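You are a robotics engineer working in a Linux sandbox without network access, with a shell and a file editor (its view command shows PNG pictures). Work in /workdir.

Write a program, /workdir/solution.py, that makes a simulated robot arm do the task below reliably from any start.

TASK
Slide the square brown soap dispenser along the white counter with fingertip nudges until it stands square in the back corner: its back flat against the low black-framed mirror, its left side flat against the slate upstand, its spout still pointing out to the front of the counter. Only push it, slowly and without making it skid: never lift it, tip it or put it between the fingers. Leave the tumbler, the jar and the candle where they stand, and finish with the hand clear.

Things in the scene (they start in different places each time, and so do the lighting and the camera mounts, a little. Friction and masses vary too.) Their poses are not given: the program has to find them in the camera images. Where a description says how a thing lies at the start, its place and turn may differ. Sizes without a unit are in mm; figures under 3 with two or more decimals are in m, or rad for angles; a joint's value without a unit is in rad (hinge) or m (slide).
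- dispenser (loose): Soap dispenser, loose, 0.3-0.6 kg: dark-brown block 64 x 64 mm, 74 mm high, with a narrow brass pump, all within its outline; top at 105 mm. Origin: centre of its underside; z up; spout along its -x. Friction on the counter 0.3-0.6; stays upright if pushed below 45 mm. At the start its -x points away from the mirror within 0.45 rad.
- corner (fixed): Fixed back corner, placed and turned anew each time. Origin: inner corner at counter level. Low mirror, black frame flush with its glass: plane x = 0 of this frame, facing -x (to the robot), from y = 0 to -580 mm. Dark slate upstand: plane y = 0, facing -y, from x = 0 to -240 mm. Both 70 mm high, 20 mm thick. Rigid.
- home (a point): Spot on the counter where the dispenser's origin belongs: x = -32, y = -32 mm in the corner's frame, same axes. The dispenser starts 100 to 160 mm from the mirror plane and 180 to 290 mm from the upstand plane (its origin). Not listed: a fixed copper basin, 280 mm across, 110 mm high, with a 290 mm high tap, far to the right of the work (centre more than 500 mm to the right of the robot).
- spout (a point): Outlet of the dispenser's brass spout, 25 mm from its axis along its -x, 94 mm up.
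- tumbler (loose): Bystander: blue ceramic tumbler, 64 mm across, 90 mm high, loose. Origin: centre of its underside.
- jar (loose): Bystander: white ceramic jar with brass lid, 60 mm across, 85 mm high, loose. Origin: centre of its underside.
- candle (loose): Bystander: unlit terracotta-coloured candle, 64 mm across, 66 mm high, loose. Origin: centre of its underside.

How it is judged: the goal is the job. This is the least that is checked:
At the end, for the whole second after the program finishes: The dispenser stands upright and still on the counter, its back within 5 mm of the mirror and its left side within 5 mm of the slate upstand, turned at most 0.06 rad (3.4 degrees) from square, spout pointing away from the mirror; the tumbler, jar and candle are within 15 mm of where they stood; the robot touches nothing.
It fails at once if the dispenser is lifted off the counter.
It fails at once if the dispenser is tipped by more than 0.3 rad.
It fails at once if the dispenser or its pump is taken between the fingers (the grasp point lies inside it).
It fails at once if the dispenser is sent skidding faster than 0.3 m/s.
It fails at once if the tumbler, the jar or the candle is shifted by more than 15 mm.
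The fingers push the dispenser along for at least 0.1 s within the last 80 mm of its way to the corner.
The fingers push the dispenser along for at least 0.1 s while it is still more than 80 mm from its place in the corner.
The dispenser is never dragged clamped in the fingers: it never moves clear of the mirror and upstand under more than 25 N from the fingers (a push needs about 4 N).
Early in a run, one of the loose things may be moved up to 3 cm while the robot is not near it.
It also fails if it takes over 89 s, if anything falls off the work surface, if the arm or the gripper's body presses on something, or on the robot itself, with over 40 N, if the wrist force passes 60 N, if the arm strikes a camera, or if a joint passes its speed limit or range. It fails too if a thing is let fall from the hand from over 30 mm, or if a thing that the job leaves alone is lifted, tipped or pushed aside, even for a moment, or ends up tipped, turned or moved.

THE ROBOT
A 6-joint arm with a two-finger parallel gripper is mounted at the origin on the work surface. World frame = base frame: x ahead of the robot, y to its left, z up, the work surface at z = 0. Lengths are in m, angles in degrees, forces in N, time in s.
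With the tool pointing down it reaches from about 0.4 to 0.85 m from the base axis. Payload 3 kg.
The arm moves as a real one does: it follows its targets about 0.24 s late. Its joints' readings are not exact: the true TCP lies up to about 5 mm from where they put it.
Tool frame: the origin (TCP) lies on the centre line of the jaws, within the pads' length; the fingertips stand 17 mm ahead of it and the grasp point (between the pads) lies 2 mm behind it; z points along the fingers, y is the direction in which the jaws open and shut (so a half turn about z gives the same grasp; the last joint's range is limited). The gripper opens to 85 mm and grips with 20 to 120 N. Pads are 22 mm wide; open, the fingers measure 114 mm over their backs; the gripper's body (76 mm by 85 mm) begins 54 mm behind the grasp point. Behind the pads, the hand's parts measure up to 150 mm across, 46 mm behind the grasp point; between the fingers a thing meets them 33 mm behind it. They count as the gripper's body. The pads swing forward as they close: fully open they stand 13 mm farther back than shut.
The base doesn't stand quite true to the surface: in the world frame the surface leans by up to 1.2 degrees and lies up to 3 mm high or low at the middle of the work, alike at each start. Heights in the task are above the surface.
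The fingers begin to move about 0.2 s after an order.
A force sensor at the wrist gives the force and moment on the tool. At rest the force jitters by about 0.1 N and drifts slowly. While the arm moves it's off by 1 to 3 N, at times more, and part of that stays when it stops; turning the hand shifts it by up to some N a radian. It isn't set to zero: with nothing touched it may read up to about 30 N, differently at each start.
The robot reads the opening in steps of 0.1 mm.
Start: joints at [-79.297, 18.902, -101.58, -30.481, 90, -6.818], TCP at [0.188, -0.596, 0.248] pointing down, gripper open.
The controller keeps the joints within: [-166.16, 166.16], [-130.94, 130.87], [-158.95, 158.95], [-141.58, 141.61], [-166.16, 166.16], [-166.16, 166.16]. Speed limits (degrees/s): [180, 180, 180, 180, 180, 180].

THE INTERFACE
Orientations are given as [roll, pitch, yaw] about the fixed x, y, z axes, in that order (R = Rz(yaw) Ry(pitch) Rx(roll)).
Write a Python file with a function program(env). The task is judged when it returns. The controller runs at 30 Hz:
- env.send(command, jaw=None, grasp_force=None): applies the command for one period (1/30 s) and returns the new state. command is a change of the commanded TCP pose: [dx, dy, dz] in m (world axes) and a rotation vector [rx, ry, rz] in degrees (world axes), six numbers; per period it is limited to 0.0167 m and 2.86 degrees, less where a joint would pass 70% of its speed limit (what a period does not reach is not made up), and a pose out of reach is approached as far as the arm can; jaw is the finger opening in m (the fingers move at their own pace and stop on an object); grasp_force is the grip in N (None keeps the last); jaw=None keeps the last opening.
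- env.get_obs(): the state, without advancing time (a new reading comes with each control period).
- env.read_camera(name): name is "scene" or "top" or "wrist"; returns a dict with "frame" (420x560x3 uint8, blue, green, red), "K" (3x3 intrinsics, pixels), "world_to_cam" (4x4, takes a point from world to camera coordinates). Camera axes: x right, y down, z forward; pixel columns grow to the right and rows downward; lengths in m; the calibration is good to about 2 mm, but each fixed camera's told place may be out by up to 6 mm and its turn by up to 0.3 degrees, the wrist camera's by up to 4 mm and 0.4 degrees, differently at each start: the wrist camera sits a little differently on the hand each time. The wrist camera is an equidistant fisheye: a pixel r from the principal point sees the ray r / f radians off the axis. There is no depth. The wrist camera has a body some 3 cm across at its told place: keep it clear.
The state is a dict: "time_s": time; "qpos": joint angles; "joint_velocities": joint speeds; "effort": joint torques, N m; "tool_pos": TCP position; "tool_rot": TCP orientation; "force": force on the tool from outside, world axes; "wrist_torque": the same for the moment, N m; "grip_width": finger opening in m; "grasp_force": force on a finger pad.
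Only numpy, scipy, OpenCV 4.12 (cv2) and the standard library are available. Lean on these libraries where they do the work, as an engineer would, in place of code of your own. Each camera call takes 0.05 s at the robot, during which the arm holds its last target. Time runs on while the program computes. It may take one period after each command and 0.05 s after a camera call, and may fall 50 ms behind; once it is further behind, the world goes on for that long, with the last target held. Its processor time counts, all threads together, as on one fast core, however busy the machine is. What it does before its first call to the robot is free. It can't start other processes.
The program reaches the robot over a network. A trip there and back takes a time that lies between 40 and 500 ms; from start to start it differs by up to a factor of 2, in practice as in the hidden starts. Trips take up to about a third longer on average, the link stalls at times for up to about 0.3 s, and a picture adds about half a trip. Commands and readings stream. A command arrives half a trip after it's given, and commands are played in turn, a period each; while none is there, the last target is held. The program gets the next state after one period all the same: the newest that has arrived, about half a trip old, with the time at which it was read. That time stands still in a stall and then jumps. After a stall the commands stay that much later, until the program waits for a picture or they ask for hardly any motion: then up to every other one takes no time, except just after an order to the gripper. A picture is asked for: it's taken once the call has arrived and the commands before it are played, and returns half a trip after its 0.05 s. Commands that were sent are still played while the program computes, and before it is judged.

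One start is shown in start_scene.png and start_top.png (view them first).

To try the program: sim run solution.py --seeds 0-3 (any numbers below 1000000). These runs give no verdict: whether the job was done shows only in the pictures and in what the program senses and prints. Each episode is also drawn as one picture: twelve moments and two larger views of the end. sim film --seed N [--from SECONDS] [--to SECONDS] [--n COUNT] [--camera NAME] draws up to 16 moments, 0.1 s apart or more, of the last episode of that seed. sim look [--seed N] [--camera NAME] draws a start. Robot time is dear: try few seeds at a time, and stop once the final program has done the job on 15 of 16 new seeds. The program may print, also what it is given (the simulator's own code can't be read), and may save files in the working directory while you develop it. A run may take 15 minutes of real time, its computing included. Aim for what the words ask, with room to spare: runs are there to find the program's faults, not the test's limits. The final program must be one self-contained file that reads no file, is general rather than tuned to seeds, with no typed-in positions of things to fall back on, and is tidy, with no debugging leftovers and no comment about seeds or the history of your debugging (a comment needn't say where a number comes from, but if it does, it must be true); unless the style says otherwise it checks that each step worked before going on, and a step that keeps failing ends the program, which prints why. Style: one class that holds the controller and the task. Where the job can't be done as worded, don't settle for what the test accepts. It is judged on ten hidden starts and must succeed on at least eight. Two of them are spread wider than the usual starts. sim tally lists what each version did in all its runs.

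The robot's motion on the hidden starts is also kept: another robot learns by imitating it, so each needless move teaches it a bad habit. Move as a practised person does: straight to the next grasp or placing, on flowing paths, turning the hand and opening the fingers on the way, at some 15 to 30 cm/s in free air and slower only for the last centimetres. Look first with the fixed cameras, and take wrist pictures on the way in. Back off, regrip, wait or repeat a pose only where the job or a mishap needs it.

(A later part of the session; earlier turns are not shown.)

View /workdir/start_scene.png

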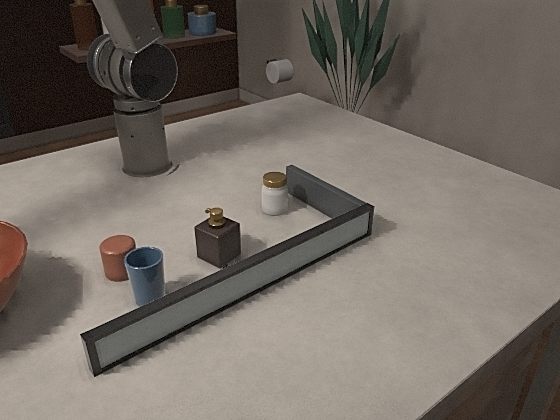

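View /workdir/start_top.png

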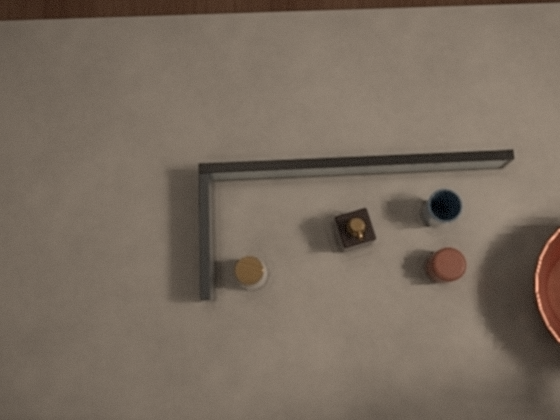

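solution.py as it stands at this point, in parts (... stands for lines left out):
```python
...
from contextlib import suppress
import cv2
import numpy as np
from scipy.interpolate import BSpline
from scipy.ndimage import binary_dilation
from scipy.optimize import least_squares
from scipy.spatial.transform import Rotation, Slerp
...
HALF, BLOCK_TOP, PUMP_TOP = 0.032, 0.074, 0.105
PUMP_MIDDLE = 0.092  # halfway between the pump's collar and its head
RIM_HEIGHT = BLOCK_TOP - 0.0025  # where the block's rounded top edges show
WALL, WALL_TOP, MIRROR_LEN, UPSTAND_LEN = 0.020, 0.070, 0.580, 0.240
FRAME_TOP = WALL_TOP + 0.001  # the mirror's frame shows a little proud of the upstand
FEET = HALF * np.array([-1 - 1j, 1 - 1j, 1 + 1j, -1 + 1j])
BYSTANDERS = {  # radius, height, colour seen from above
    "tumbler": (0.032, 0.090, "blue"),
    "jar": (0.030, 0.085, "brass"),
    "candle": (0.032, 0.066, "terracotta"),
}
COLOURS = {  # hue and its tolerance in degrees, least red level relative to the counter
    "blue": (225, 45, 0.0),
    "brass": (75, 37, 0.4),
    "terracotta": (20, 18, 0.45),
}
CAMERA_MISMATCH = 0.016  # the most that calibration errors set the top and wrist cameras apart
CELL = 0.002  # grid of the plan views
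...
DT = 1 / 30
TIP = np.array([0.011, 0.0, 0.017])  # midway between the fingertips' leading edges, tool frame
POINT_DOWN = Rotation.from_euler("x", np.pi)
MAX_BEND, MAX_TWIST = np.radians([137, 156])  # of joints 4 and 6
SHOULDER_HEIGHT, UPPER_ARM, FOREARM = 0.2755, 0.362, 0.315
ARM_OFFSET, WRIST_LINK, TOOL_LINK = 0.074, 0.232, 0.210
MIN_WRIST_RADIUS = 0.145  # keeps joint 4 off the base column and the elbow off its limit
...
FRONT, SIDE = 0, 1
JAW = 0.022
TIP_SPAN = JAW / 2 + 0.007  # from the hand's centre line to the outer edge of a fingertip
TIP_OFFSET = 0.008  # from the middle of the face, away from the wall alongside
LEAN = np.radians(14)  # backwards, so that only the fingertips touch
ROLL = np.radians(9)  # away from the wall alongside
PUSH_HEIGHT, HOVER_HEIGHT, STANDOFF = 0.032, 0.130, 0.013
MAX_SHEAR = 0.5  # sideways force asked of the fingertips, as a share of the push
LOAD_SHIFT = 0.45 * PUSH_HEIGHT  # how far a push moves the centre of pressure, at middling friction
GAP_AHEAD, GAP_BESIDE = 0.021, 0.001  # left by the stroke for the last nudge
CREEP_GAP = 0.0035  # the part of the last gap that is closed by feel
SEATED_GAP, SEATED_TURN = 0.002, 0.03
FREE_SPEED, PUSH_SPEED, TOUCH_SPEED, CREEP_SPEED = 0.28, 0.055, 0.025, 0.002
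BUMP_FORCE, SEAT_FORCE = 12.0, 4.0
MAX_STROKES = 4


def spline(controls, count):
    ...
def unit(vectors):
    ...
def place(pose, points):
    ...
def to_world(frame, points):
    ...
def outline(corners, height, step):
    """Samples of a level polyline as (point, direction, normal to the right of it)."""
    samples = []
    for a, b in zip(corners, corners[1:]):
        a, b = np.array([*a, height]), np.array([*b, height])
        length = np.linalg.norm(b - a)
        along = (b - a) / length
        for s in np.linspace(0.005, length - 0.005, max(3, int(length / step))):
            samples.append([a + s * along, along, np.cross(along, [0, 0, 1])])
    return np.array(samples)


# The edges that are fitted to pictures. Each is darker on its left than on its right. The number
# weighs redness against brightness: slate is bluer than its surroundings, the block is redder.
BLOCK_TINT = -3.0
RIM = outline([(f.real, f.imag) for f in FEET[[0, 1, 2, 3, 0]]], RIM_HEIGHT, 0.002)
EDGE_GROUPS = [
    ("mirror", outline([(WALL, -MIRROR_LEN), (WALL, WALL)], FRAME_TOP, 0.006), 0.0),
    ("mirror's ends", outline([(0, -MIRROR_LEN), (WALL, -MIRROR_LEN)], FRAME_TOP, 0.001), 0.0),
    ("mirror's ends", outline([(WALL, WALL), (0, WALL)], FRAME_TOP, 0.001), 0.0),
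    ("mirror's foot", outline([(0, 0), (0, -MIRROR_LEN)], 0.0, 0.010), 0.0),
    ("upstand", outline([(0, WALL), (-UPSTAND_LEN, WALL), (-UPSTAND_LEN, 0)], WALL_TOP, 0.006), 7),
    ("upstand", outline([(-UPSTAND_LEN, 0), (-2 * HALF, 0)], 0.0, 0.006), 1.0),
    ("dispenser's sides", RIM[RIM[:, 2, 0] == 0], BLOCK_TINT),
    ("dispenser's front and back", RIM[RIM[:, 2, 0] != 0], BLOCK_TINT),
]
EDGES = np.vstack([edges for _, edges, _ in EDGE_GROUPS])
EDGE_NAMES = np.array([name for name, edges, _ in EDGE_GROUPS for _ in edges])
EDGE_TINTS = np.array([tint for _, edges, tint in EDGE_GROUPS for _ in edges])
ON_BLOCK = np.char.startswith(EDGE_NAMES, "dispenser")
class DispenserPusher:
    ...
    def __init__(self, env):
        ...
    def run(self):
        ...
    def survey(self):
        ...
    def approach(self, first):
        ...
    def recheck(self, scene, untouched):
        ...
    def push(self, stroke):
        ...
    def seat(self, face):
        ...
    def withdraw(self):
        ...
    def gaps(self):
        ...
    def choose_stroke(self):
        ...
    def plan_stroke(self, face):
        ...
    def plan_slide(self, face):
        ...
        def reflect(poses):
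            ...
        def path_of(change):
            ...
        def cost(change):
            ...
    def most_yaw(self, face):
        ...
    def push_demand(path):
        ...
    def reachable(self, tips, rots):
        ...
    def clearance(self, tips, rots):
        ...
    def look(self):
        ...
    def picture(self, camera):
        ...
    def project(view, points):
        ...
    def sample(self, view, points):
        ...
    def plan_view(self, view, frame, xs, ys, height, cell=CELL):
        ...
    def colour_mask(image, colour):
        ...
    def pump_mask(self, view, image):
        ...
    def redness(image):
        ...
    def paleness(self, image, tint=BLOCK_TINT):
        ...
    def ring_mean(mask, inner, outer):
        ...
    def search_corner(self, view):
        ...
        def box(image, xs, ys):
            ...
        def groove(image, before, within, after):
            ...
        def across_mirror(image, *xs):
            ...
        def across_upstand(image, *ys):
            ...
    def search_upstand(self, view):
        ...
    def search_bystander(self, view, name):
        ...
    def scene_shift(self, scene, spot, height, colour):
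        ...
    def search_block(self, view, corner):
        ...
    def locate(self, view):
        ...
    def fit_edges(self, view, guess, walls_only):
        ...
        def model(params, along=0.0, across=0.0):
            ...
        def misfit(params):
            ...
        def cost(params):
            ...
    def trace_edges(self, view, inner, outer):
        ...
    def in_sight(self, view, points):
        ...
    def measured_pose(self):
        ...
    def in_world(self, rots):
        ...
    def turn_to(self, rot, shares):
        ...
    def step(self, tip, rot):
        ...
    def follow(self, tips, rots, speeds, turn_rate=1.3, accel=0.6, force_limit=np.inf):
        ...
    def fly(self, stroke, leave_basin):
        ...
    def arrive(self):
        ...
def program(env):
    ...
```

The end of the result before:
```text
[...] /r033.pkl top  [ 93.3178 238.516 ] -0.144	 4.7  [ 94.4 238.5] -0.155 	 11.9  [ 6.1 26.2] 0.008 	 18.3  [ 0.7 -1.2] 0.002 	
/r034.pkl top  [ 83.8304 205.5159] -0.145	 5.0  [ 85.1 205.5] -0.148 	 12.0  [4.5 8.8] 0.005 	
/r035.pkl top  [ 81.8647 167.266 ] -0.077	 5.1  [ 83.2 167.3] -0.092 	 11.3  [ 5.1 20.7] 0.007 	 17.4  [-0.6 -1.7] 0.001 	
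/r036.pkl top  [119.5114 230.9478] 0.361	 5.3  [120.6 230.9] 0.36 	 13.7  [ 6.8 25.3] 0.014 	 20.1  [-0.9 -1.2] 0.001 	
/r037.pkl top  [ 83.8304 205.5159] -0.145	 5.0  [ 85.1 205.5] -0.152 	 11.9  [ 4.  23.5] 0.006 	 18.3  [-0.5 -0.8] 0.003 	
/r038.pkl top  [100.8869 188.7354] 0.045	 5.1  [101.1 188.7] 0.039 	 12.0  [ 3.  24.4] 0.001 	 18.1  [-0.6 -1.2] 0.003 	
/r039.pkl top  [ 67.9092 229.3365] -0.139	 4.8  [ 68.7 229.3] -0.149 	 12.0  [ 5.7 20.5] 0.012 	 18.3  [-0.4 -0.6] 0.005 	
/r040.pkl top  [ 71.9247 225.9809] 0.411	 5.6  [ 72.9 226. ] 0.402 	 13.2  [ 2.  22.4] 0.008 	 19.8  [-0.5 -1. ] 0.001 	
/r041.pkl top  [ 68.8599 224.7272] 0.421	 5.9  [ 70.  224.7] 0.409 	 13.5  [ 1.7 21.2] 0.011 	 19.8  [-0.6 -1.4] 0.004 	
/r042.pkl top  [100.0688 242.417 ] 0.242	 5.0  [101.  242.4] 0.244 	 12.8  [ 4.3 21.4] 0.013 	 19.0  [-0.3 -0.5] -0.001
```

```bash
cd /workdir; sed -i 's/CREEP_GAP = 0.0035/CREEP_GAP = 0.003/; s/WALL_TOP, 0.006), 7),/WALL_TOP, 0.006),\n     7.0),/' solution.py; awk 'length>100{print FILENAME": "FNR}' solution.py; sed -n 1,345p solution.py
```

```bash
cd /workdir; sed -n '346,$p' solution.py
```

```text
solution.py: 658
"""Slide the soap dispenser into the corner between the mirror and the upstand.

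Two slightly parted fingertips push low on one face of the dispenser, so that it follows the hand
like a trolley and can be steered. One stroke on its right face normally brings it square to just
short of the corner. The wrist camera measures the gaps that are left, and a slow nudge closes them
until the wall is felt. The front face is pushed only where that one stroke cannot do the job.

Units are m, rad, s and N. A planar pose is (x, y, yaw) in the corner's frame.
"""
from contextlib import suppress

import cv2
import numpy as np
from scipy.interpolate import BSpline
from scipy.ndimage import binary_dilation
from scipy.optimize import least_squares
from scipy.spatial.transform import Rotation, Slerp

# The things.
HALF, BLOCK_TOP, PUMP_TOP = 0.032, 0.074, 0.105
PUMP_MIDDLE = 0.092  # halfway between the pump's collar and its head
RIM_HEIGHT = BLOCK_TOP - 0.0025  # where the block's rounded top edges show
WALL, WALL_TOP, MIRROR_LEN, UPSTAND_LEN = 0.020, 0.070, 0.580, 0.240
FRAME_TOP = WALL_TOP + 0.001  # the mirror's frame shows a little proud of the upstand
FEET = HALF * np.array([-1 - 1j, 1 - 1j, 1 + 1j, -1 + 1j])
BYSTANDERS = {  # radius, height, colour seen from above
    "tumbler": (0.032, 0.090, "blue"),
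    "jar": (0.030, 0.085, "brass"),
    "candle": (0.032, 0.066, "terracotta"),
}
COLOURS = {  # hue and its tolerance in degrees, least red level relative to the counter
    "blue": (225, 45, 0.0),
    "brass": (75, 37, 0.4),
    "terracotta": (20, 18, 0.45),
}
CAMERA_MISMATCH = 0.016  # the most that calibration errors set the top and wrist cameras apart
CELL = 0.002  # grid of the plan views

# The robot.
DT = 1 / 30
TIP = np.array([0.011, 0.0, 0.017])  # midway between the fingertips' leading edges, tool frame
POINT_DOWN = Rotation.from_euler("x", np.pi)
MAX_BEND, MAX_TWIST = np.radians([137, 156])  # of joints 4 and 6
SHOULDER_HEIGHT, UPPER_ARM, FOREARM = 0.2755, 0.362, 0.315
ARM_OFFSET, WRIST_LINK, TOOL_LINK = 0.074, 0.232, 0.210
MIN_WRIST_RADIUS = 0.145  # keeps joint 4 off the base column and the elbow off its limit

# The push. A face is named by the axis of the corner's frame along which it is pushed.
FRONT, SIDE = 0, 1
JAW = 0.022
TIP_SPAN = JAW / 2 + 0.007  # from the hand's centre line to the outer edge of a fingertip
TIP_OFFSET = 0.008  # from the middle of the face, away from the wall alongside
LEAN = np.radians(14)  # backwards, so that only the fingertips touch
ROLL = np.radians(9)  # away from the wall alongside
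PUSH_HEIGHT, HOVER_HEIGHT, STANDOFF = 0.032, 0.130, 0.013
MAX_SHEAR = 0.5  # sideways force asked of the fingertips, as a share of the push
LOAD_SHIFT = 0.45 * PUSH_HEIGHT  # how far a push moves the centre of pressure, at middling friction
GAP_AHEAD, GAP_BESIDE = 0.021, 0.001  # left by the stroke for the last nudge
CREEP_GAP = 0.003  # the part of the last gap that is closed by feel
SEATED_GAP, SEATED_TURN = 0.002, 0.03
FREE_SPEED, PUSH_SPEED, TOUCH_SPEED, CREEP_SPEED = 0.28, 0.055, 0.025, 0.002
BUMP_FORCE, SEAT_FORCE = 12.0, 4.0
MAX_STROKES = 4


def spline(controls, count):
    """Points along the clamped B-spline with these control points."""
    degree = min(3, len(controls) - 1)
    knots = np.r_[[0] * degree, np.linspace(0, 1, len(controls) - degree + 1), [1] * degree]
    return BSpline(knots, np.array(controls), degree)(np.linspace(0, 1, count))


def unit(vectors):
    return vectors / np.linalg.norm(vectors, axis=-1, keepdims=True)


def place(pose, points):
    """Points of a thing that stands at a planar pose, in the corner's frame."""
    c, s = np.cos(pose[2]), np.sin(pose[2])
    return points @ np.array([[c, s, 0], [-s, c, 0], [0, 0, 1]]) + [pose[0], pose[1], 0]


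def to_world(frame, points):
    """Points given in the frame (x, y, z, roll, pitch, yaw), in the world."""
    return points @ Rotation.from_euler("xyz", frame[3:]).as_matrix().T + frame[:3]


def outline(corners, height, step):
    """Samples of a level polyline as (point, direction, normal to the right of it)."""
    samples = []
    for a, b in zip(corners, corners[1:]):
        a, b = np.array([*a, height]), np.array([*b, height])
        length = np.linalg.norm(b - a)
        along = (b - a) / length
        for s in np.linspace(0.005, length - 0.005, max(3, int(length / step))):
            samples.append([a + s * along, along, np.cross(along, [0, 0, 1])])
    return np.array(samples)


# The edges that are fitted to pictures. Each is darker on its left than on its right. The number
# weighs redness against brightness: slate is bluer than its surroundings, the block is redder.
BLOCK_TINT = -3.0
RIM = outline([(f.real, f.imag) for f in FEET[[0, 1, 2, 3, 0]]], RIM_HEIGHT, 0.002)
EDGE_GROUPS = [
    ("mirror", outline([(WALL, -MIRROR_LEN), (WALL, WALL)], FRAME_TOP, 0.006), 0.0),
    ("mirror's ends", outline([(0, -MIRROR_LEN), (WALL, -MIRROR_LEN)], FRAME_TOP, 0.001), 0.0),
    ("mirror's ends", outline([(WALL, WALL), (0, WALL)], FRAME_TOP, 0.001), 0.0),
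    ("mirror's foot", outline([(0, 0), (0, -MIRROR_LEN)], 0.0, 0.010), 0.0),
    ("upstand", outline([(0, WALL), (-UPSTAND_LEN, WALL), (-UPSTAND_LEN, 0)], WALL_TOP, 0.006),
     7.0),
    ("upstand", outline([(-UPSTAND_LEN, 0), (-2 * HALF, 0)], 0.0, 0.006), 1.0),
    ("dispenser's sides", RIM[RIM[:, 2, 0] == 0], BLOCK_TINT),
    ("dispenser's front and back", RIM[RIM[:, 2, 0] != 0], BLOCK_TINT),
]
EDGES = np.vstack([edges for _, edges, _ in EDGE_GROUPS])
EDGE_NAMES = np.array([name for name, edges, _ in EDGE_GROUPS for _ in edges])
EDGE_TINTS = np.array([tint for _, edges, tint in EDGE_GROUPS for _ in edges])
ON_BLOCK = np.char.startswith(EDGE_NAMES, "dispenser")


class DispenserPusher:
    """Perception, planning and arm control for the task."""

    def __init__(self, env):
        self.env = env
        self.state = env.get_obs()
        self.tip, self.rot = self.measured_pose()  # the commanded pose, world frame
        self.camera_to_tip = None  # in the wrist camera's axes
        self.corner = None  # the corner's frame in the world
        self.block = None  # the dispenser's planar pose
        self.bystanders = {}  # name: (x, y) in the corner's frame
        self.first_look = None  # the scene view, corner, dispenser and bystanders at the start

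    # ------------------------------------------------------------------ task

    def run(self):
        self.survey()
        for count in range(MAX_STROKES):
            stroke = self.approach(first=count == 0)
            if self.push(stroke):
                self.seat(stroke["face"])
            self.withdraw()
            self.look()
            gaps = self.gaps()
            print(f"Stroke {count + 1}: {gaps[0] * 1e3:.1f} mm from the mirror, "
                  f"{gaps[1] * 1e3:.1f} mm from the upstand, turned {self.block[2]:.3f} rad.")
            if gaps.max() < SEATED_GAP and abs(self.block[2]) < SEATED_TURN:
                print("Done: the dispenser stands square in the corner.")
                return
        raise RuntimeError(f"the dispenser is not in the corner after {MAX_STROKES} strokes")

    def survey(self):
        """Find everything with the fixed cameras while the arm is out of their way."""
        world_to_cam = self.env.read_camera("wrist")["world_to_cam"]
        self.camera_to_tip = world_to_cam[:3] @ np.r_[self.tip, 1]
        top, scene = self.picture("top"), self.picture("scene")
        for candidate in self.search_corner(top):
            self.corner = candidate
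            with suppress(RuntimeError):
                self.locate(top)
                break
        else:
            raise RuntimeError("the top camera does not show the corner and the dispenser")
        self.bystanders = {name: self.search_bystander(top, name) for name in BYSTANDERS}
        self.first_look = scene, self.corner, self.block, dict(self.bystanders)

    def approach(self, first):
        """Hover over the start of the next stroke, and plan it anew from what is seen there."""
        stroke = self.choose_stroke()
        for _ in range(3):
            self.fly(stroke, leave_basin=first)
            scene = self.picture("scene")
            self.look()
            self.recheck(scene, untouched=first)
            face, stroke, first = stroke["face"], self.choose_stroke(), False
            if stroke["face"] == face:
                return stroke
        raise RuntimeError("the pictures keep disagreeing about which face to push")

    def recheck(self, scene, untouched):
        """Allow for anything that was moved since the survey."""
        _, _, block, bystanders = self.first_look
        for name, (_, height, colour) in BYSTANDERS.items():
            shift = self.scene_shift(scene, bystanders[name], height, colour)
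            if shift is not None:
                self.bystanders[name] = bystanders[name] + shift
        if untouched:
            # The wrist camera may not see the upstand yet. The dispenser's surveyed distance from
            # it places it better than the top camera's calibration does.
            shift = self.scene_shift(scene, block[:2], PUMP_MIDDLE, "brass")
            error = self.block[1] - block[1] - (0.0 if shift is None else shift[1])
            if shift is None or abs(error) > CAMERA_MISMATCH:
                error = np.clip(error, -CAMERA_MISMATCH, 0.0)  # in doubt, stop short
            self.corner = np.r_[to_world(self.corner, np.array([0, error, 0])), self.corner[3:]]
            self.block = self.block - [0, error, 0]

    def push(self, stroke):
        """Come down behind the face and make the stroke. False if the hand met resistance."""
        tips, rots = to_world(self.corner, stroke["tips"]), self.in_world(stroke["rots"])
        above = [to_world(self.corner, np.r_[stroke["entry"], z])
                 for z in (HOVER_HEIGHT - 0.01, PUMP_TOP, BLOCK_TOP, 0.05, PUSH_HEIGHT)]
        down = spline([self.tip, *above, tips[0]], 60)[:-1]
        turn = self.turn_to(rots[0], np.minimum(np.linspace(0, 3, len(down)), 1))
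        speeds = np.interp(down[:, 2] - tips[0, 2], [0.004, 0.05], [TOUCH_SPEED, 0.16])
        pushed = np.linalg.norm(tips - tips[0], axis=1)
        speeds = np.r_[speeds, np.interp(pushed, [0.005, 0.02], [TOUCH_SPEED, PUSH_SPEED])]
        self.block = stroke["end"]
        return self.follow(np.vstack([down, tips]), Rotation.concatenate([turn, rots]), speeds,
                           turn_rate=0.6, accel=0.3, force_limit=BUMP_FORCE)

    def seat(self, face):
        """Measure the last gaps and close them: first the one beside, then the one ahead."""
        try:
            view = self.look()
        except RuntimeError as error:
            print(f"Backing off to look from above: {error}.")
            return
        axes = Rotation.from_euler("xyz", self.corner[3:]).as_matrix().T
        ahead, beside = axes[face], axes[1 - face]
        gap, side_gap = self.gaps()[[face, 1 - face]]
        if abs((self.corner[:3] - view["tip"]) @ ahead - 2 * HALF - gap) > STANDOFF:
            return  # the dispenser has come off the fingertips
        drift = min(side_gap + 0.002, MAX_SHEAR * gap) if side_gap < gap else 0.0
        home = view["tip"] + gap * ahead + drift * beside
        tips = spline([self.tip, home - CREEP_GAP * ahead], 20)
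        if self.follow(tips, self.turn_to(self.rot, np.zeros(20)), TOUCH_SPEED, accel=0.04,
                       force_limit=SEAT_FORCE + 2):
            push_force = self.state["force"] @ ahead
            while ((self.tip - home) @ ahead < STANDOFF
                   and push_force - self.state["force"] @ ahead < SEAT_FORCE):
                self.step(self.tip + CREEP_SPEED * DT * ahead, self.rot)

    def withdraw(self):
        """Back straight off the face, so that the fingers cannot drag it up, and rise clear."""
        tip = self.measured_pose()[0]
        back = -STANDOFF * self.rot.apply([1, 0, 0]) * [1, 1, 0]
        if tip[2] - self.corner[2] > PUSH_HEIGHT + 0.015:  # stopped on the way down
            back = np.array([0, 0, 0.005])
        height = max(self.corner[2] + HOVER_HEIGHT - tip[2], 0.02)
        rise = [tip + back + [0, 0, share * height] for share in (0, 0.1, 1)]
        tips = spline([self.tip, tip + 0.3 * back, tip + 0.7 * back, *rise], 80)
        speeds = np.interp(tips[:, 2] - tip[2], [0.001, 0.03], [TOUCH_SPEED, FREE_SPEED])
        self.follow(tips, self.turn_to(self.rot, np.zeros(len(tips))), speeds)

    def gaps(self):
        """From the dispenser's back to the mirror, and from its left side to the upstand."""
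        return -self.block[:2] - HALF

    # -------------------------------------------------------------- planning

    def choose_stroke(self):
        """The stroke on the right face if it gets the dispenser home, else one on the front."""
        side = self.plan_stroke(SIDE)
        useful = side is not None and (self.gaps()[1] > SEATED_GAP or self.gaps()[0] < SEATED_GAP)
        if useful and side["stable"] and -side["end"][0] - HALF < GAP_BESIDE + 0.004:
            return side
        front = self.plan_stroke(FRONT)
        if front is not None:
            return front
        if useful:
            return side
        raise RuntimeError("the hand cannot get behind the dispenser without touching something")

    def plan_stroke(self, face):
        """The hand's path for a push on this face, or None if there is no room or reach for it."""
        path, stable = self.plan_slide(face)
        away = 1 if face == SIDE else -1  # the side away from the wall alongside; left is positive
        heading = path[:, 2] + face * np.pi / 2
        forward = np.exp(1j * heading)
        touch = path[:, 0] + 1j * path[:, 1] + forward * (-HALF + 1j * away * TIP_OFFSET)
        tips = np.c_[touch.real, touch.imag, np.full(len(path), PUSH_HEIGHT)]
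        # Close to the base the hand has to roll outwards until the wall alongside comes near.
        for open_roll in ROLL - np.radians([0, 6, 12, 18, 24, 30]):
            roll = np.interp(-path[:, 1 - face], [0.05, 0.10], [ROLL, open_roll])
            angles = np.c_[heading, -away * roll, np.full(len(path), -LEAN)]
            rots = Rotation.from_euler("ZXY", angles) * POINT_DOWN
            for standoff in (STANDOFF, 0.6 * STANDOFF):
                entry = tips[0] - standoff * np.array([forward[0].real, forward[0].imag, 0])
                poses = np.vstack([entry, tips]), Rotation.concatenate([rots[:1], rots])
                if self.reachable(*poses) and self.clearance(*poses) > 0.003:
                    return {"face": face, "entry": entry[:2], "tips": tips, "rots": rots,
                            "end": path[-1], "stable": stable}
        return None

    def plan_slide(self, face):
        """Planar poses along which the dispenser stays on both fingertips without slipping.

        It is worked out for a push along x with the wall alongside on the left. A push on the
        right face is the mirror image of that.
        """
        def reflect(poses):
            return poses[..., [1, 0, 2]] * [1, 1, -1] if face == SIDE else poses

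        start = reflect(np.minimum(self.block, [np.inf, np.inf, self.most_yaw(face)]))
        run = -HALF - GAP_AHEAD - start[0]
        if run < 0.01:
            creep = np.clip(run + GAP_AHEAD - 0.010, -0.005, 0.005)
            path = np.linspace(start - [0.006, 0, 0], [start[0] + creep, start[1], 0], 5)
            return reflect(path), True
        goal = max(start[1], -HALF - GAP_BESIDE)
        if face == FRONT:
            goal = min(goal, start[1] + 0.3 * run)
        others = reflect(np.array([[*xy, 0] for xy in self.bystanders.values()])) @ [1, 1j, 0]
        basis = spline(np.eye(7), 41)
        guess = np.linspace(start, [start[0] + run, goal, 0], 13)[[0, 1, 3, 6, 9, 11, 12]]
        guess[1, 1] = start[1] + run / 12 * np.tan(start[2])
        guess[2:5, 2] = np.arctan2(goal - start[1], run) * np.array([0.7, 1.0, 0.7])
        guess[[1, 5], 2] = (2 * guess[[0, 6], 2] + guess[[2, 4], 2]) / 3
        free = np.zeros((7, 3), bool)
        free[1:-1] = free[-1, 1] = True

        def path_of(change):
            controls = guess.copy()
            controls[free] += change * np.tile([0.05, 0.05, 1.0], (7, 1))[free]
            return basis @ controls

        def cost(change):
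            path = path_of(change)
            lever, shear, steps = self.push_demand(path)
            strain = np.r_[(lever + TIP_OFFSET) / TIP_SPAN, 0.75 * shear / MAX_SHEAR]
            centre, turn = (path @ [1, 1j, 0])[:, None], np.exp(1j * path[:, 2:])
            wall_gap = -(centre + turn * FEET).imag.max(1)
            other = (others - centre) / turn
            other_gap = np.hypot(np.maximum(abs(other.real) - HALF, 0),
                                 np.maximum(abs(other.imag) - HALF, 0)).min(1) - HALF
            return np.r_[strain * np.hypot(strain, 0.3), 20 * np.maximum(abs(strain) - 0.75, 0),
                         1000 * np.maximum(-goal - HALF + 0.02 * abs(path[:, 2]) - wall_gap, 0),
                         1000 * np.maximum(0.012 - other_gap, 0),
                         0.5 * (steps / steps.mean() - 1), 0.3 * path[:, 2],
                         500 * (path[-1, 1] - goal) / np.sqrt(1 + abs(path[-1, 1] - goal) / 0.002)]

        path = path_of(least_squares(cost, np.zeros(free.sum()), ftol=1e-3, max_nfev=60).x)
        lever, shear, _ = self.push_demand(path)
        stable = abs(lever + TIP_OFFSET).max() < TIP_SPAN and abs(shear).max() < 1.1 * MAX_SHEAR
        return reflect(path), stable

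    def most_yaw(self, face):
        """The largest turn of the dispenser that joint 6 lets the hand match.

        Beyond it the left fingertip touches first and turns the dispenser to suit the hand.
        """
        x, y, _ = to_world(self.corner, place(self.block, -0.1 * np.eye(3)[face]))
        bearing = np.arctan2(y, x) - np.arcsin(ARM_OFFSET / np.hypot(x, y))
        return bearing + MAX_TWIST - face * np.pi / 2 - self.corner[5]
```

```text
    @staticmethod
    def push_demand(path):
        """What each step of a slide asks of a push on the -x face, against friction at the feet.

        Returns where on the face the push must act, its angle to the face's normal, and the
        length of the step.
        """
        change = np.diff(path, axis=0)
        shift = (change @ [1, 1j, 0]) * np.exp(-0.5j * (path[1:, 2] + path[:-1, 2]))
        slide = shift[:, None] + 1j * change[:, 2:] * FEET
        slide /= abs(slide) + 1e-9
        load = 1 + LOAD_SHIFT * (slide.mean(1, keepdims=True).conj() * FEET).real / HALF ** 2
        force = (load * slide).mean(1)
        moment = (FEET.conj() * load * slide).imag.mean(1)
        lever = -(moment + HALF * force.imag) / np.maximum(force.real, 0.1)
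        return lever, np.angle(force), abs(shift)

    def reachable(self, tips, rots):
        """Whether the arm can fold enough for these poses of the hand."""
        rots = self.in_world(rots)
        wrist = to_world(self.corner, tips) - rots.apply(TIP + [0, 0, TOOL_LINK])
        radius = np.sqrt(wrist[:, 0] ** 2 + wrist[:, 1] ** 2 - ARM_OFFSET ** 2)
        bearing = np.arctan2(wrist[:, 1], wrist[:, 0]) - np.arctan2(ARM_OFFSET, radius)
        x, y, z = rots.apply([0, 0, 1]).T
        lean = np.arctan2(x * np.cos(bearing) + y * np.sin(bearing), -z)
        # Joint 4 as seen from the shoulder, in the arm's plane.
        out = radius - WRIST_LINK * np.cos(lean)
        up = wrist[:, 2] - WRIST_LINK * np.sin(lean) - SHOULDER_HEIGHT
        span = np.hypot(out, up)
        cosine = (FOREARM ** 2 + span ** 2 - UPPER_ARM ** 2) / (2 * FOREARM * span)
        bend = np.arccos(np.clip(cosine, -1, 1)) - np.arctan2(up, out) + lean
        return out.min() > MIN_WRIST_RADIUS and bend.max() < MAX_BEND

    def clearance(self, tips, rots):
        """The least distance from the hand to a bystander over these poses."""
        # Cross-sections of the hand: distance behind the fingertips, half depth, half width.
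        fingers = [(0, 0.011, TIP_SPAN), (0.035, 0.014, 0.026), (0.05, 0.020, 0.043),
                   (0.065, 0.020, 0.055), (0.085, 0.020, 0.068)]
        hull = [(i * depth, j * width, TIP[2] - behind) for behind, depth, width in fingers
                for i in (-1, 1) for j in np.linspace(-1, 1, 7)]
        hull += [(0.038 * np.cos(a), 0.043 * np.sin(a), -0.056) for a in np.arange(16) * np.pi / 8]
        points = tips[:, None] + np.einsum("nij,kj->nki", rots.as_matrix(), hull - TIP)
        distances = []
        for name, (radius, height, _) in BYSTANDERS.items():
            beside = np.linalg.norm(points[..., :2] - self.bystanders[name], axis=-1) - radius
            above = points[..., 2] - height
            distances.append(np.hypot(np.maximum(beside, 0), np.maximum(above, 0)).min())
        return min(distances)

    # ------------------------------------------------------------ perception

    def look(self):
        """Locate the corner and the dispenser by wrist camera, in a second picture if need be."""
        with suppress(RuntimeError):
            view = self.picture("wrist")
            self.locate(view)
            return view
        view = self.picture("wrist")
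        self.locate(view)
        return view

    def picture(self, camera):
        """A camera's view, with the colours scaled so that the counter is about (1, 1, 1)."""
        if camera == "wrist":
            self.arrive()
        view = dict(self.env.read_camera(camera), camera=camera)
        image = cv2.GaussianBlur(view["frame"].astype(np.float32), (0, 0), 0.8)
        colours = image[::4, ::4].reshape(-1, 3)
        whiteness = colours.min(1)
        counter = np.median(colours[whiteness >= np.percentile(whiteness, 70)], axis=0)
        view["image"], view["glare"] = image / counter, 248 / counter[2]
        cam_to_world = np.linalg.inv(view["world_to_cam"])
        view["eye"] = cam_to_world[:3, 3]
        if camera == "wrist":
            view["tip"] = cam_to_world[:3] @ np.r_[self.camera_to_tip, 1]
        return view

    @staticmethod
    def project(view, points):
        """The pixels at which world points appear."""
        p = points @ view["world_to_cam"][:3, :3].T + view["world_to_cam"][:3, 3]
        if view["camera"] == "wrist":
            radius = np.hypot(p[..., 0], p[..., 1]) + 1e-12
            scale = np.arctan2(radius, p[..., 2]) / radius
        else:
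            scale = 1 / p[..., 2]
        return p[..., :2] * scale[..., None] * np.diag(view["K"])[:2] + view["K"][:2, 2]

    def sample(self, view, points):
        """The colours at a two-dimensional array of world points."""
        pixels = self.project(view, points).astype(np.float32)
        return cv2.remap(view["image"], pixels, None, cv2.INTER_LINEAR,
                         borderMode=cv2.BORDER_REPLICATE)

    def plan_view(self, view, frame, xs, ys, height, cell=CELL):
        """The picture laid onto a level grid of a frame, and that grid."""
        x, y = np.meshgrid(np.arange(*xs, cell), np.arange(*ys, cell), indexing="ij")
        grid = np.stack([x, y, np.full_like(x, height)], -1)
        return self.sample(view, to_world(frame, grid)), grid

    @staticmethod
    def colour_mask(image, colour):
        hue, tolerance, least_red = COLOURS[colour]
        blue, green, red = np.moveaxis(np.log(image + 0.02), -1, 0)
        chroma = (red - green + 1j * (green - blue)) * np.exp(-1j * np.radians(hue))
        matches = (abs(np.angle(chroma, deg=True)) < tolerance) & (image[..., 2] > least_red)
        return matches * np.clip((abs(chroma) - 0.05) / 0.07, 0, 1)

    def pump_mask(self, view, image):
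        """Brass, including where it glares white."""
        return np.maximum(self.colour_mask(image, "brass"), image[..., 2] > view["glare"])

    @staticmethod
    def redness(image):
        return np.log((image[..., 2] + 0.1) / (image[..., 1] + 0.1))

    def paleness(self, image, tint=BLOCK_TINT):
        """Brightness mixed with redness, which tells dark things from each other and shadows."""
        return image[..., 1] + tint * self.redness(image)

    @staticmethod
    def ring_mean(mask, inner, outer):
        """The mean of a plan view over a ring about each cell."""
        cells = np.arange(-round(outer / CELL), round(outer / CELL) + 1) * CELL
        radius = np.hypot(cells[:, None], cells)
        ring = (radius >= inner) & (radius < outer)
        return cv2.filter2D(mask.astype(np.float32), -1, ring / ring.sum(),
                            borderType=cv2.BORDER_REPLICATE)

    def search_corner(self, view):
        """Rough frames for the corner, best first: a dark strip, bluish glass and slate."""
        cell = 0.005

        def box(image, xs, ys):
            (x0, x1), (y0, y1) = np.round(np.array([xs, ys]) / cell).astype(int).tolist()
            mean = cv2.blur(image, (y1 - y0, x1 - x0), anchor=(0, 0))
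            return cv2.warpAffine(mean, np.float32([[1, 0, -y0], [0, 1, -x0]]), image.shape[::-1],
                                  flags=cv2.INTER_NEAREST, borderMode=cv2.BORDER_REPLICATE)

        def groove(image, before, within, after):
            return np.minimum(box(image, *before), box(image, *after)) - box(image, *within)

        def across_mirror(image, *xs):
            depth = groove(image, *((span, (0, cell)) for span in zip(xs, xs[1:])))
            return box(depth, (0, cell), (-MIRROR_LEN, WALL))

        def across_upstand(image, *ys):
            depth = groove(image, *(((0, cell), span) for span in zip(ys, ys[1:])))
            return box(depth, (-UPSTAND_LEN, 0), (0, cell))

        cues = view["image"][..., 1], np.clip(self.redness(view["image"]), -0.04, 0.08)
        view = dict(view, image=np.dstack(cues))
        matches = []
        for yaw in np.radians(np.arange(-24, 25, 1.5)):
            frame = np.array([0, 0, 0, 0, 0, yaw])
            image, grid = self.plan_view(view, frame, (0.2, 0.92), (-0.7, 0.65), WALL_TOP, cell)
            grey, red = cv2.split(image)
            score = (across_mirror(grey, -0.01, 0, WALL, WALL + 0.01)
                     + 10 * across_mirror(red, -0.04, -0.02, 0, WALL)
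                     + 0.5 * across_upstand(grey, -0.06, 0, WALL, WALL + 0.015)
                     + 5 * across_upstand(red, -0.025, -0.005, WALL, 2 * WALL))
            matches.append((score, frame))
        score, frame = max(matches, key=lambda match: match[0].max())
        peaks = score == cv2.dilate(score, np.ones((5, 5), np.uint8))
        origins = to_world(frame, grid[peaks][np.argsort(-score[peaks])[:5]])
        return [np.r_[origin[:2], frame[2:]] for origin in origins]

    def search_upstand(self, view):
        """The corner's frame, slid along the mirror to where the edges across it show best."""
        across = ~ON_BLOCK & (EDGES[:, 2, 1] != 0)
        shifts = np.outer(np.arange(-30, 31), [0, 0.001, 0])
        points = to_world(self.corner, EDGES[across, :1] + shifts)
        pale = self.paleness(self.sample(view, points), EDGE_TINTS[across, None])
        rise = cv2.filter2D(pale, -1, np.sign([np.arange(-4, 5)]) / 4) * EDGES[across, 2, 1:2]
        visible = self.in_sight(view, points)
        score = (np.tanh(rise / 0.3) * visible).sum(0) / (visible.sum(0) + 5)
        return np.r_[to_world(self.corner, shifts[score.argmax()]), self.corner[3:]]

    def search_bystander(self, view, name):
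        """Where a bystander stands: the best match of a disc of its colour, seen from above."""
        radius, height, colour = BYSTANDERS[name]
        image, grid = self.plan_view(view, self.corner, (-0.38, 0.02), (-0.62, 0.04), height)
        mask = self.colour_mask(image, colour)
        score = (self.ring_mean(mask, 0, radius)
                 - self.ring_mean(mask, radius + 0.002, radius + 0.014))
        if score.max() < 0.4:
            raise RuntimeError(f"the {view['camera']} camera does not show the {name}")
        return grid.reshape(-1, 3)[score.argmax(), :2]

    def scene_shift(self, scene, spot, height, colour):
        """How far the thing of this colour has moved from its surveyed spot; None if unclear."""
        first_scene, corner, _, _ = self.first_look
        masks = []
        for view, size in ((scene, 0.089), (first_scene, 0.049)):
            image, _ = self.plan_view(view, corner, *np.add.outer(spot, [-size, size]), height)
            masks.append(self.colour_mask(image, colour).astype(np.float32))
        score = cv2.matchTemplate(*masks, cv2.TM_CCORR_NORMED)
        if score.max() < 0.7:
            return None
        return np.array(np.unravel_index(score.argmax(), score.shape)) * CELL - 0.04

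    def search_block(self, view, corner):
        """The dispenser's rough planar pose: a brass pump in the middle of a dark square."""
        window = (-0.26, 0.02), (-0.40, 0.02)
        pump, grid = self.plan_view(view, corner, *window, PUMP_TOP - 0.002)
        top, _ = self.plan_view(view, corner, *window, RIM_HEIGHT)
        brass = self.pump_mask(view, pump)
        score = self.ring_mean(brass, 0, 0.015) - self.ring_mean(brass, 0.016, 0.022)
        score *= 0.5 + 0.5 * self.ring_mean(self.paleness(top) < 0.5, 0.020, 0.031)
        if score.max() < 0.25:
            raise RuntimeError(f"the {view['camera']} camera does not show the dispenser")
        x, y, _ = grid.reshape(-1, 3)[score.argmax()]

        # Slide a square, reddish inside and paler outside, about the pump at each turn.
        cells = np.arange(-22, 23) * CELL
        patch = np.stack(np.meshgrid(cells, cells, RIM_HEIGHT, indexing="ij"), -1)[:, :, 0]
        half = round(HALF / CELL)
        edges = np.zeros((2 * half + 1, 2 * half + 1), np.float32)
        edges[0], edges[-1] = -1, 1
        kernels = edges, edges.T.copy(), np.full_like(edges, 0.3)
        matches = []
        for yaw in np.radians(np.arange(-45, 45, 3)):
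            points = place((x, y, yaw), patch)
            image = self.sample(view, to_world(corner, points))
            on_pump = binary_dilation(self.pump_mask(view, image) > 0.5)
            cues = ~on_pump * [*np.gradient(self.paleness(image)), 2 * self.redness(image)]
            score = sum(cv2.matchTemplate(np.tanh(cue / 0.1), kernel, cv2.TM_CCORR)
                        for cue, kernel in zip(cues, kernels))
            centre = points[half:-half, half:-half].reshape(-1, 3)[score.argmax()]
            matches.append((score.max(), centre[0], centre[1], yaw))
        return np.array(max(matches)[1:])

    def locate(self, view):
        """Update the corner's frame and the dispenser's pose by fitting their edges to a view."""
        least_shares = {"mirror": 0.65, "dispenser's sides": 0.3, "dispenser's front and back": 0.3}
        if view["camera"] == "top":
            least_shares["mirror's ends"] = 0.4
        corner = self.corner
        # At the start of a long stroke the upstand lies beyond the wrist camera's view.
        if view["camera"] == "top" or np.hypot(*(view["tip"] - corner[:3])[:2]) < 0.2:
            least_shares["upstand"] = 0.25
            corner = self.search_upstand(view)
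        corner = self.fit_edges(view, np.r_[corner, 0, 0, 0], walls_only=True)[0][:6]
        params, agreeing, visible = self.fit_edges(
            view, np.r_[corner, self.search_block(view, corner)], walls_only=False)
        for name, least_share in least_shares.items():
            seen = visible & (EDGE_NAMES == name)
            if agreeing[seen].sum() < max(7, least_share * seen.sum()):
                raise RuntimeError(f"the {view['camera']} picture does not fit the {name}")
        self.corner, self.block = params[:6], params[6:]

    def fit_edges(self, view, guess, walls_only):
        """The corner's frame and the dispenser's pose near a guess that best fit a view's edges.

        Also returns which edge points agree with the view, and which are in sight.
        """
        def model(params, along=0.0, across=0.0):
            points = np.array([1, along, across]) @ EDGES
            points[ON_BLOCK] = place(params[6:], points[ON_BLOCK])
            return to_world(params[:6], points)

        def misfit(params):
            """Pixels from each traced point to the model's edge."""
            plane = np.cross(model(params) - view["eye"], model(params, along=1) - view["eye"])
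            return view["K"][0, 0] * (unit(plane) * unit(traced - view["eye"])).sum(1)

        def cost(params):
            error = misfit(params)[usable] / (reach / 0.004) ** 1.5
            error = np.sign(error) * np.sqrt(np.log1p(error ** 2))
            return np.r_[0.5 * error, (params - guess) / spread]

        # Height and tilt are held nearly fixed until the dispenser's size adds a sure scale.
        level, reaches = (0.0015, (0.012, 0.007, 0.005)) if walls_only else (0.006, (0.005, 0.004))
        spread = np.array([0.006, 0.006, level, level, level, 0.008, 0.01, 0.01, 0.2])
        best = guess
        for reach in reaches:
            traced, clear = self.trace_edges(view, model(best, across=-reach),
                                             model(best, across=reach))
            visible = self.in_sight(view, model(best)) & self.in_sight(view, traced)
            usable = visible & clear & ~(ON_BLOCK & walls_only)
            best = least_squares(cost, best, x_scale=spread, ftol=1e-4, max_nfev=30).x
        return best, usable & (abs(misfit(best)) < 2), visible

    def trace_edges(self, view, inner, outer):
        """The point of steepest paling from each inner to outer point, and whether it is clear."""
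        lines = np.linspace(inner, outer, 61, axis=1)
        pitch = np.linalg.norm(self.project(view, outer) - self.project(view, inner), axis=1) / 60
        image = cv2.GaussianBlur(self.sample(view, lines), (9, 1), 0)
        slope = np.gradient(self.paleness(image, EDGE_TINTS[:, None]), axis=1) / pitch[:, None]
        best = slope.argmax(1)
        shading = np.where(pitch * 60 > 10, np.maximum(np.median(slope, axis=1), 0), 0)
        clear = (slope.max(1) > 0.015 + 2 * shading) & (self.pump_mask(view, image).mean(1) < 0.15)
        return lines[np.arange(len(best)), best], clear & (best > 1) & (best < 59)

    def in_sight(self, view, points):
        """Which points lie in the picture, leaving out the rows that the hand fills."""
        pixels = self.project(view, points)
        rows, columns = view["image"].shape[:2]
        if view["camera"] == "wrist":
            rows = self.project(view, view["tip"])[1] + 35
        return ((pixels > 4) & (pixels < [columns - 5, rows - 5])).all(-1)

    # ---------------------------------------------------------------- motion

    def measured_pose(self):
        rot = Rotation.from_euler("xyz", self.state["tool_rot"], degrees=True)
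        return self.state["tool_pos"] + rot.apply(TIP), rot

    def in_world(self, rots):
        return Rotation.from_euler("xyz", self.corner[3:]) * rots

    def turn_to(self, rot, shares):
        """Attitudes on the way to another. The yaw never crosses 180 degrees, for joint 6's sake."""
        start, end = ((r * POINT_DOWN).as_euler("ZXY") for r in (self.rot, rot))
        return Rotation.from_euler("ZXY", start + np.outer(shares, end - start)) * POINT_DOWN

    def step(self, tip, rot):
        """Command this pose of the fingertips for one period."""
        shift = (tip - rot.apply(TIP)) - (self.tip - self.rot.apply(TIP))
        turn = (rot * self.rot.inv()).as_rotvec(degrees=True)
        self.state = self.env.send(np.r_[shift, turn], jaw=JAW)
        self.tip, self.rot = tip, rot

    def follow(self, tips, rots, speeds, turn_rate=1.3, accel=0.6, force_limit=np.inf):
        """Run along a path from rest to rest. False if a rise in force cut it short."""
        turns = (rots[1:] * rots[:-1].inv()).magnitude()
        lengths = np.maximum(np.linalg.norm(np.diff(tips, axis=0), axis=1), 0.03 * turns + 1e-7)
        speeds = np.minimum(speeds, np.r_[0, (turn_rate * lengths / (turns + 1e-9))[1:], 0])
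        ramp = 2 * accel * np.r_[0, np.cumsum(lengths)]
        speeding = np.minimum.accumulate(speeds ** 2 - ramp) + ramp
        braking = np.minimum.accumulate((speeds ** 2 + ramp)[::-1])[::-1] - ramp
        speeds = np.sqrt(np.maximum(np.minimum(speeding, braking), 0))
        times = np.r_[0, np.cumsum(2 * lengths / (speeds[1:] + speeds[:-1]))]
        rot_at = Slerp(times, rots)
        force = self.env.get_obs()["force"]
        for t in np.linspace(0, times[-1], int(times[-1] / DT) + 2)[1:]:
            self.step(np.array([np.interp(t, times, axis) for axis in tips.T]), rot_at(t))
            if np.linalg.norm(self.state["force"] - force) > force_limit:
                return False
        return True

    def fly(self, stroke, leave_basin):
        """Travel above everything to the hover point of a stroke, turning the hand on the way."""
        goal = to_world(self.corner, np.r_[stroke["entry"], HOVER_HEIGHT])
        controls = [self.tip, goal]
        if leave_basin:  # sideways from the tap at first, then on an arc about the base
            bearing = np.arctan2(goal[1], goal[0])
            controls[1:1] = [self.tip + [0, 0.17, 0.05],
                             goal + [0.16 * np.sin(bearing), -0.16 * np.cos(bearing), 0.08]]
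        tips = spline(controls, 120)
        covered = np.r_[0, np.cumsum(np.linalg.norm(np.diff(tips, axis=0), axis=1) + 1e-9)]
        rots = self.turn_to(self.in_world(stroke["rots"][0]), covered / covered[-1])
        if not self.follow(tips, rots, FREE_SPEED, force_limit=2.5 * BUMP_FORCE):
            raise RuntimeError("the hand ran into something on its way to the dispenser")

    def arrive(self):
        """Let the arm catch up with its command. If it stops a little short, go on from there."""
        self.state = self.env.get_obs()
        for _ in range(45):
            if np.linalg.norm(self.measured_pose()[0] - self.tip) < 0.003:
                return
            self.step(self.tip, self.rot)
        tip, rot = self.measured_pose()
        if np.linalg.norm(tip - self.tip) > 0.03:
            raise RuntimeError("the arm cannot reach its commanded pose")
        self.tip, self.rot = tip, rot


def program(env):
    try:
        DispenserPusher(env).run()
    except RuntimeError as error:
        print(f"Stopped: {error}.")
```

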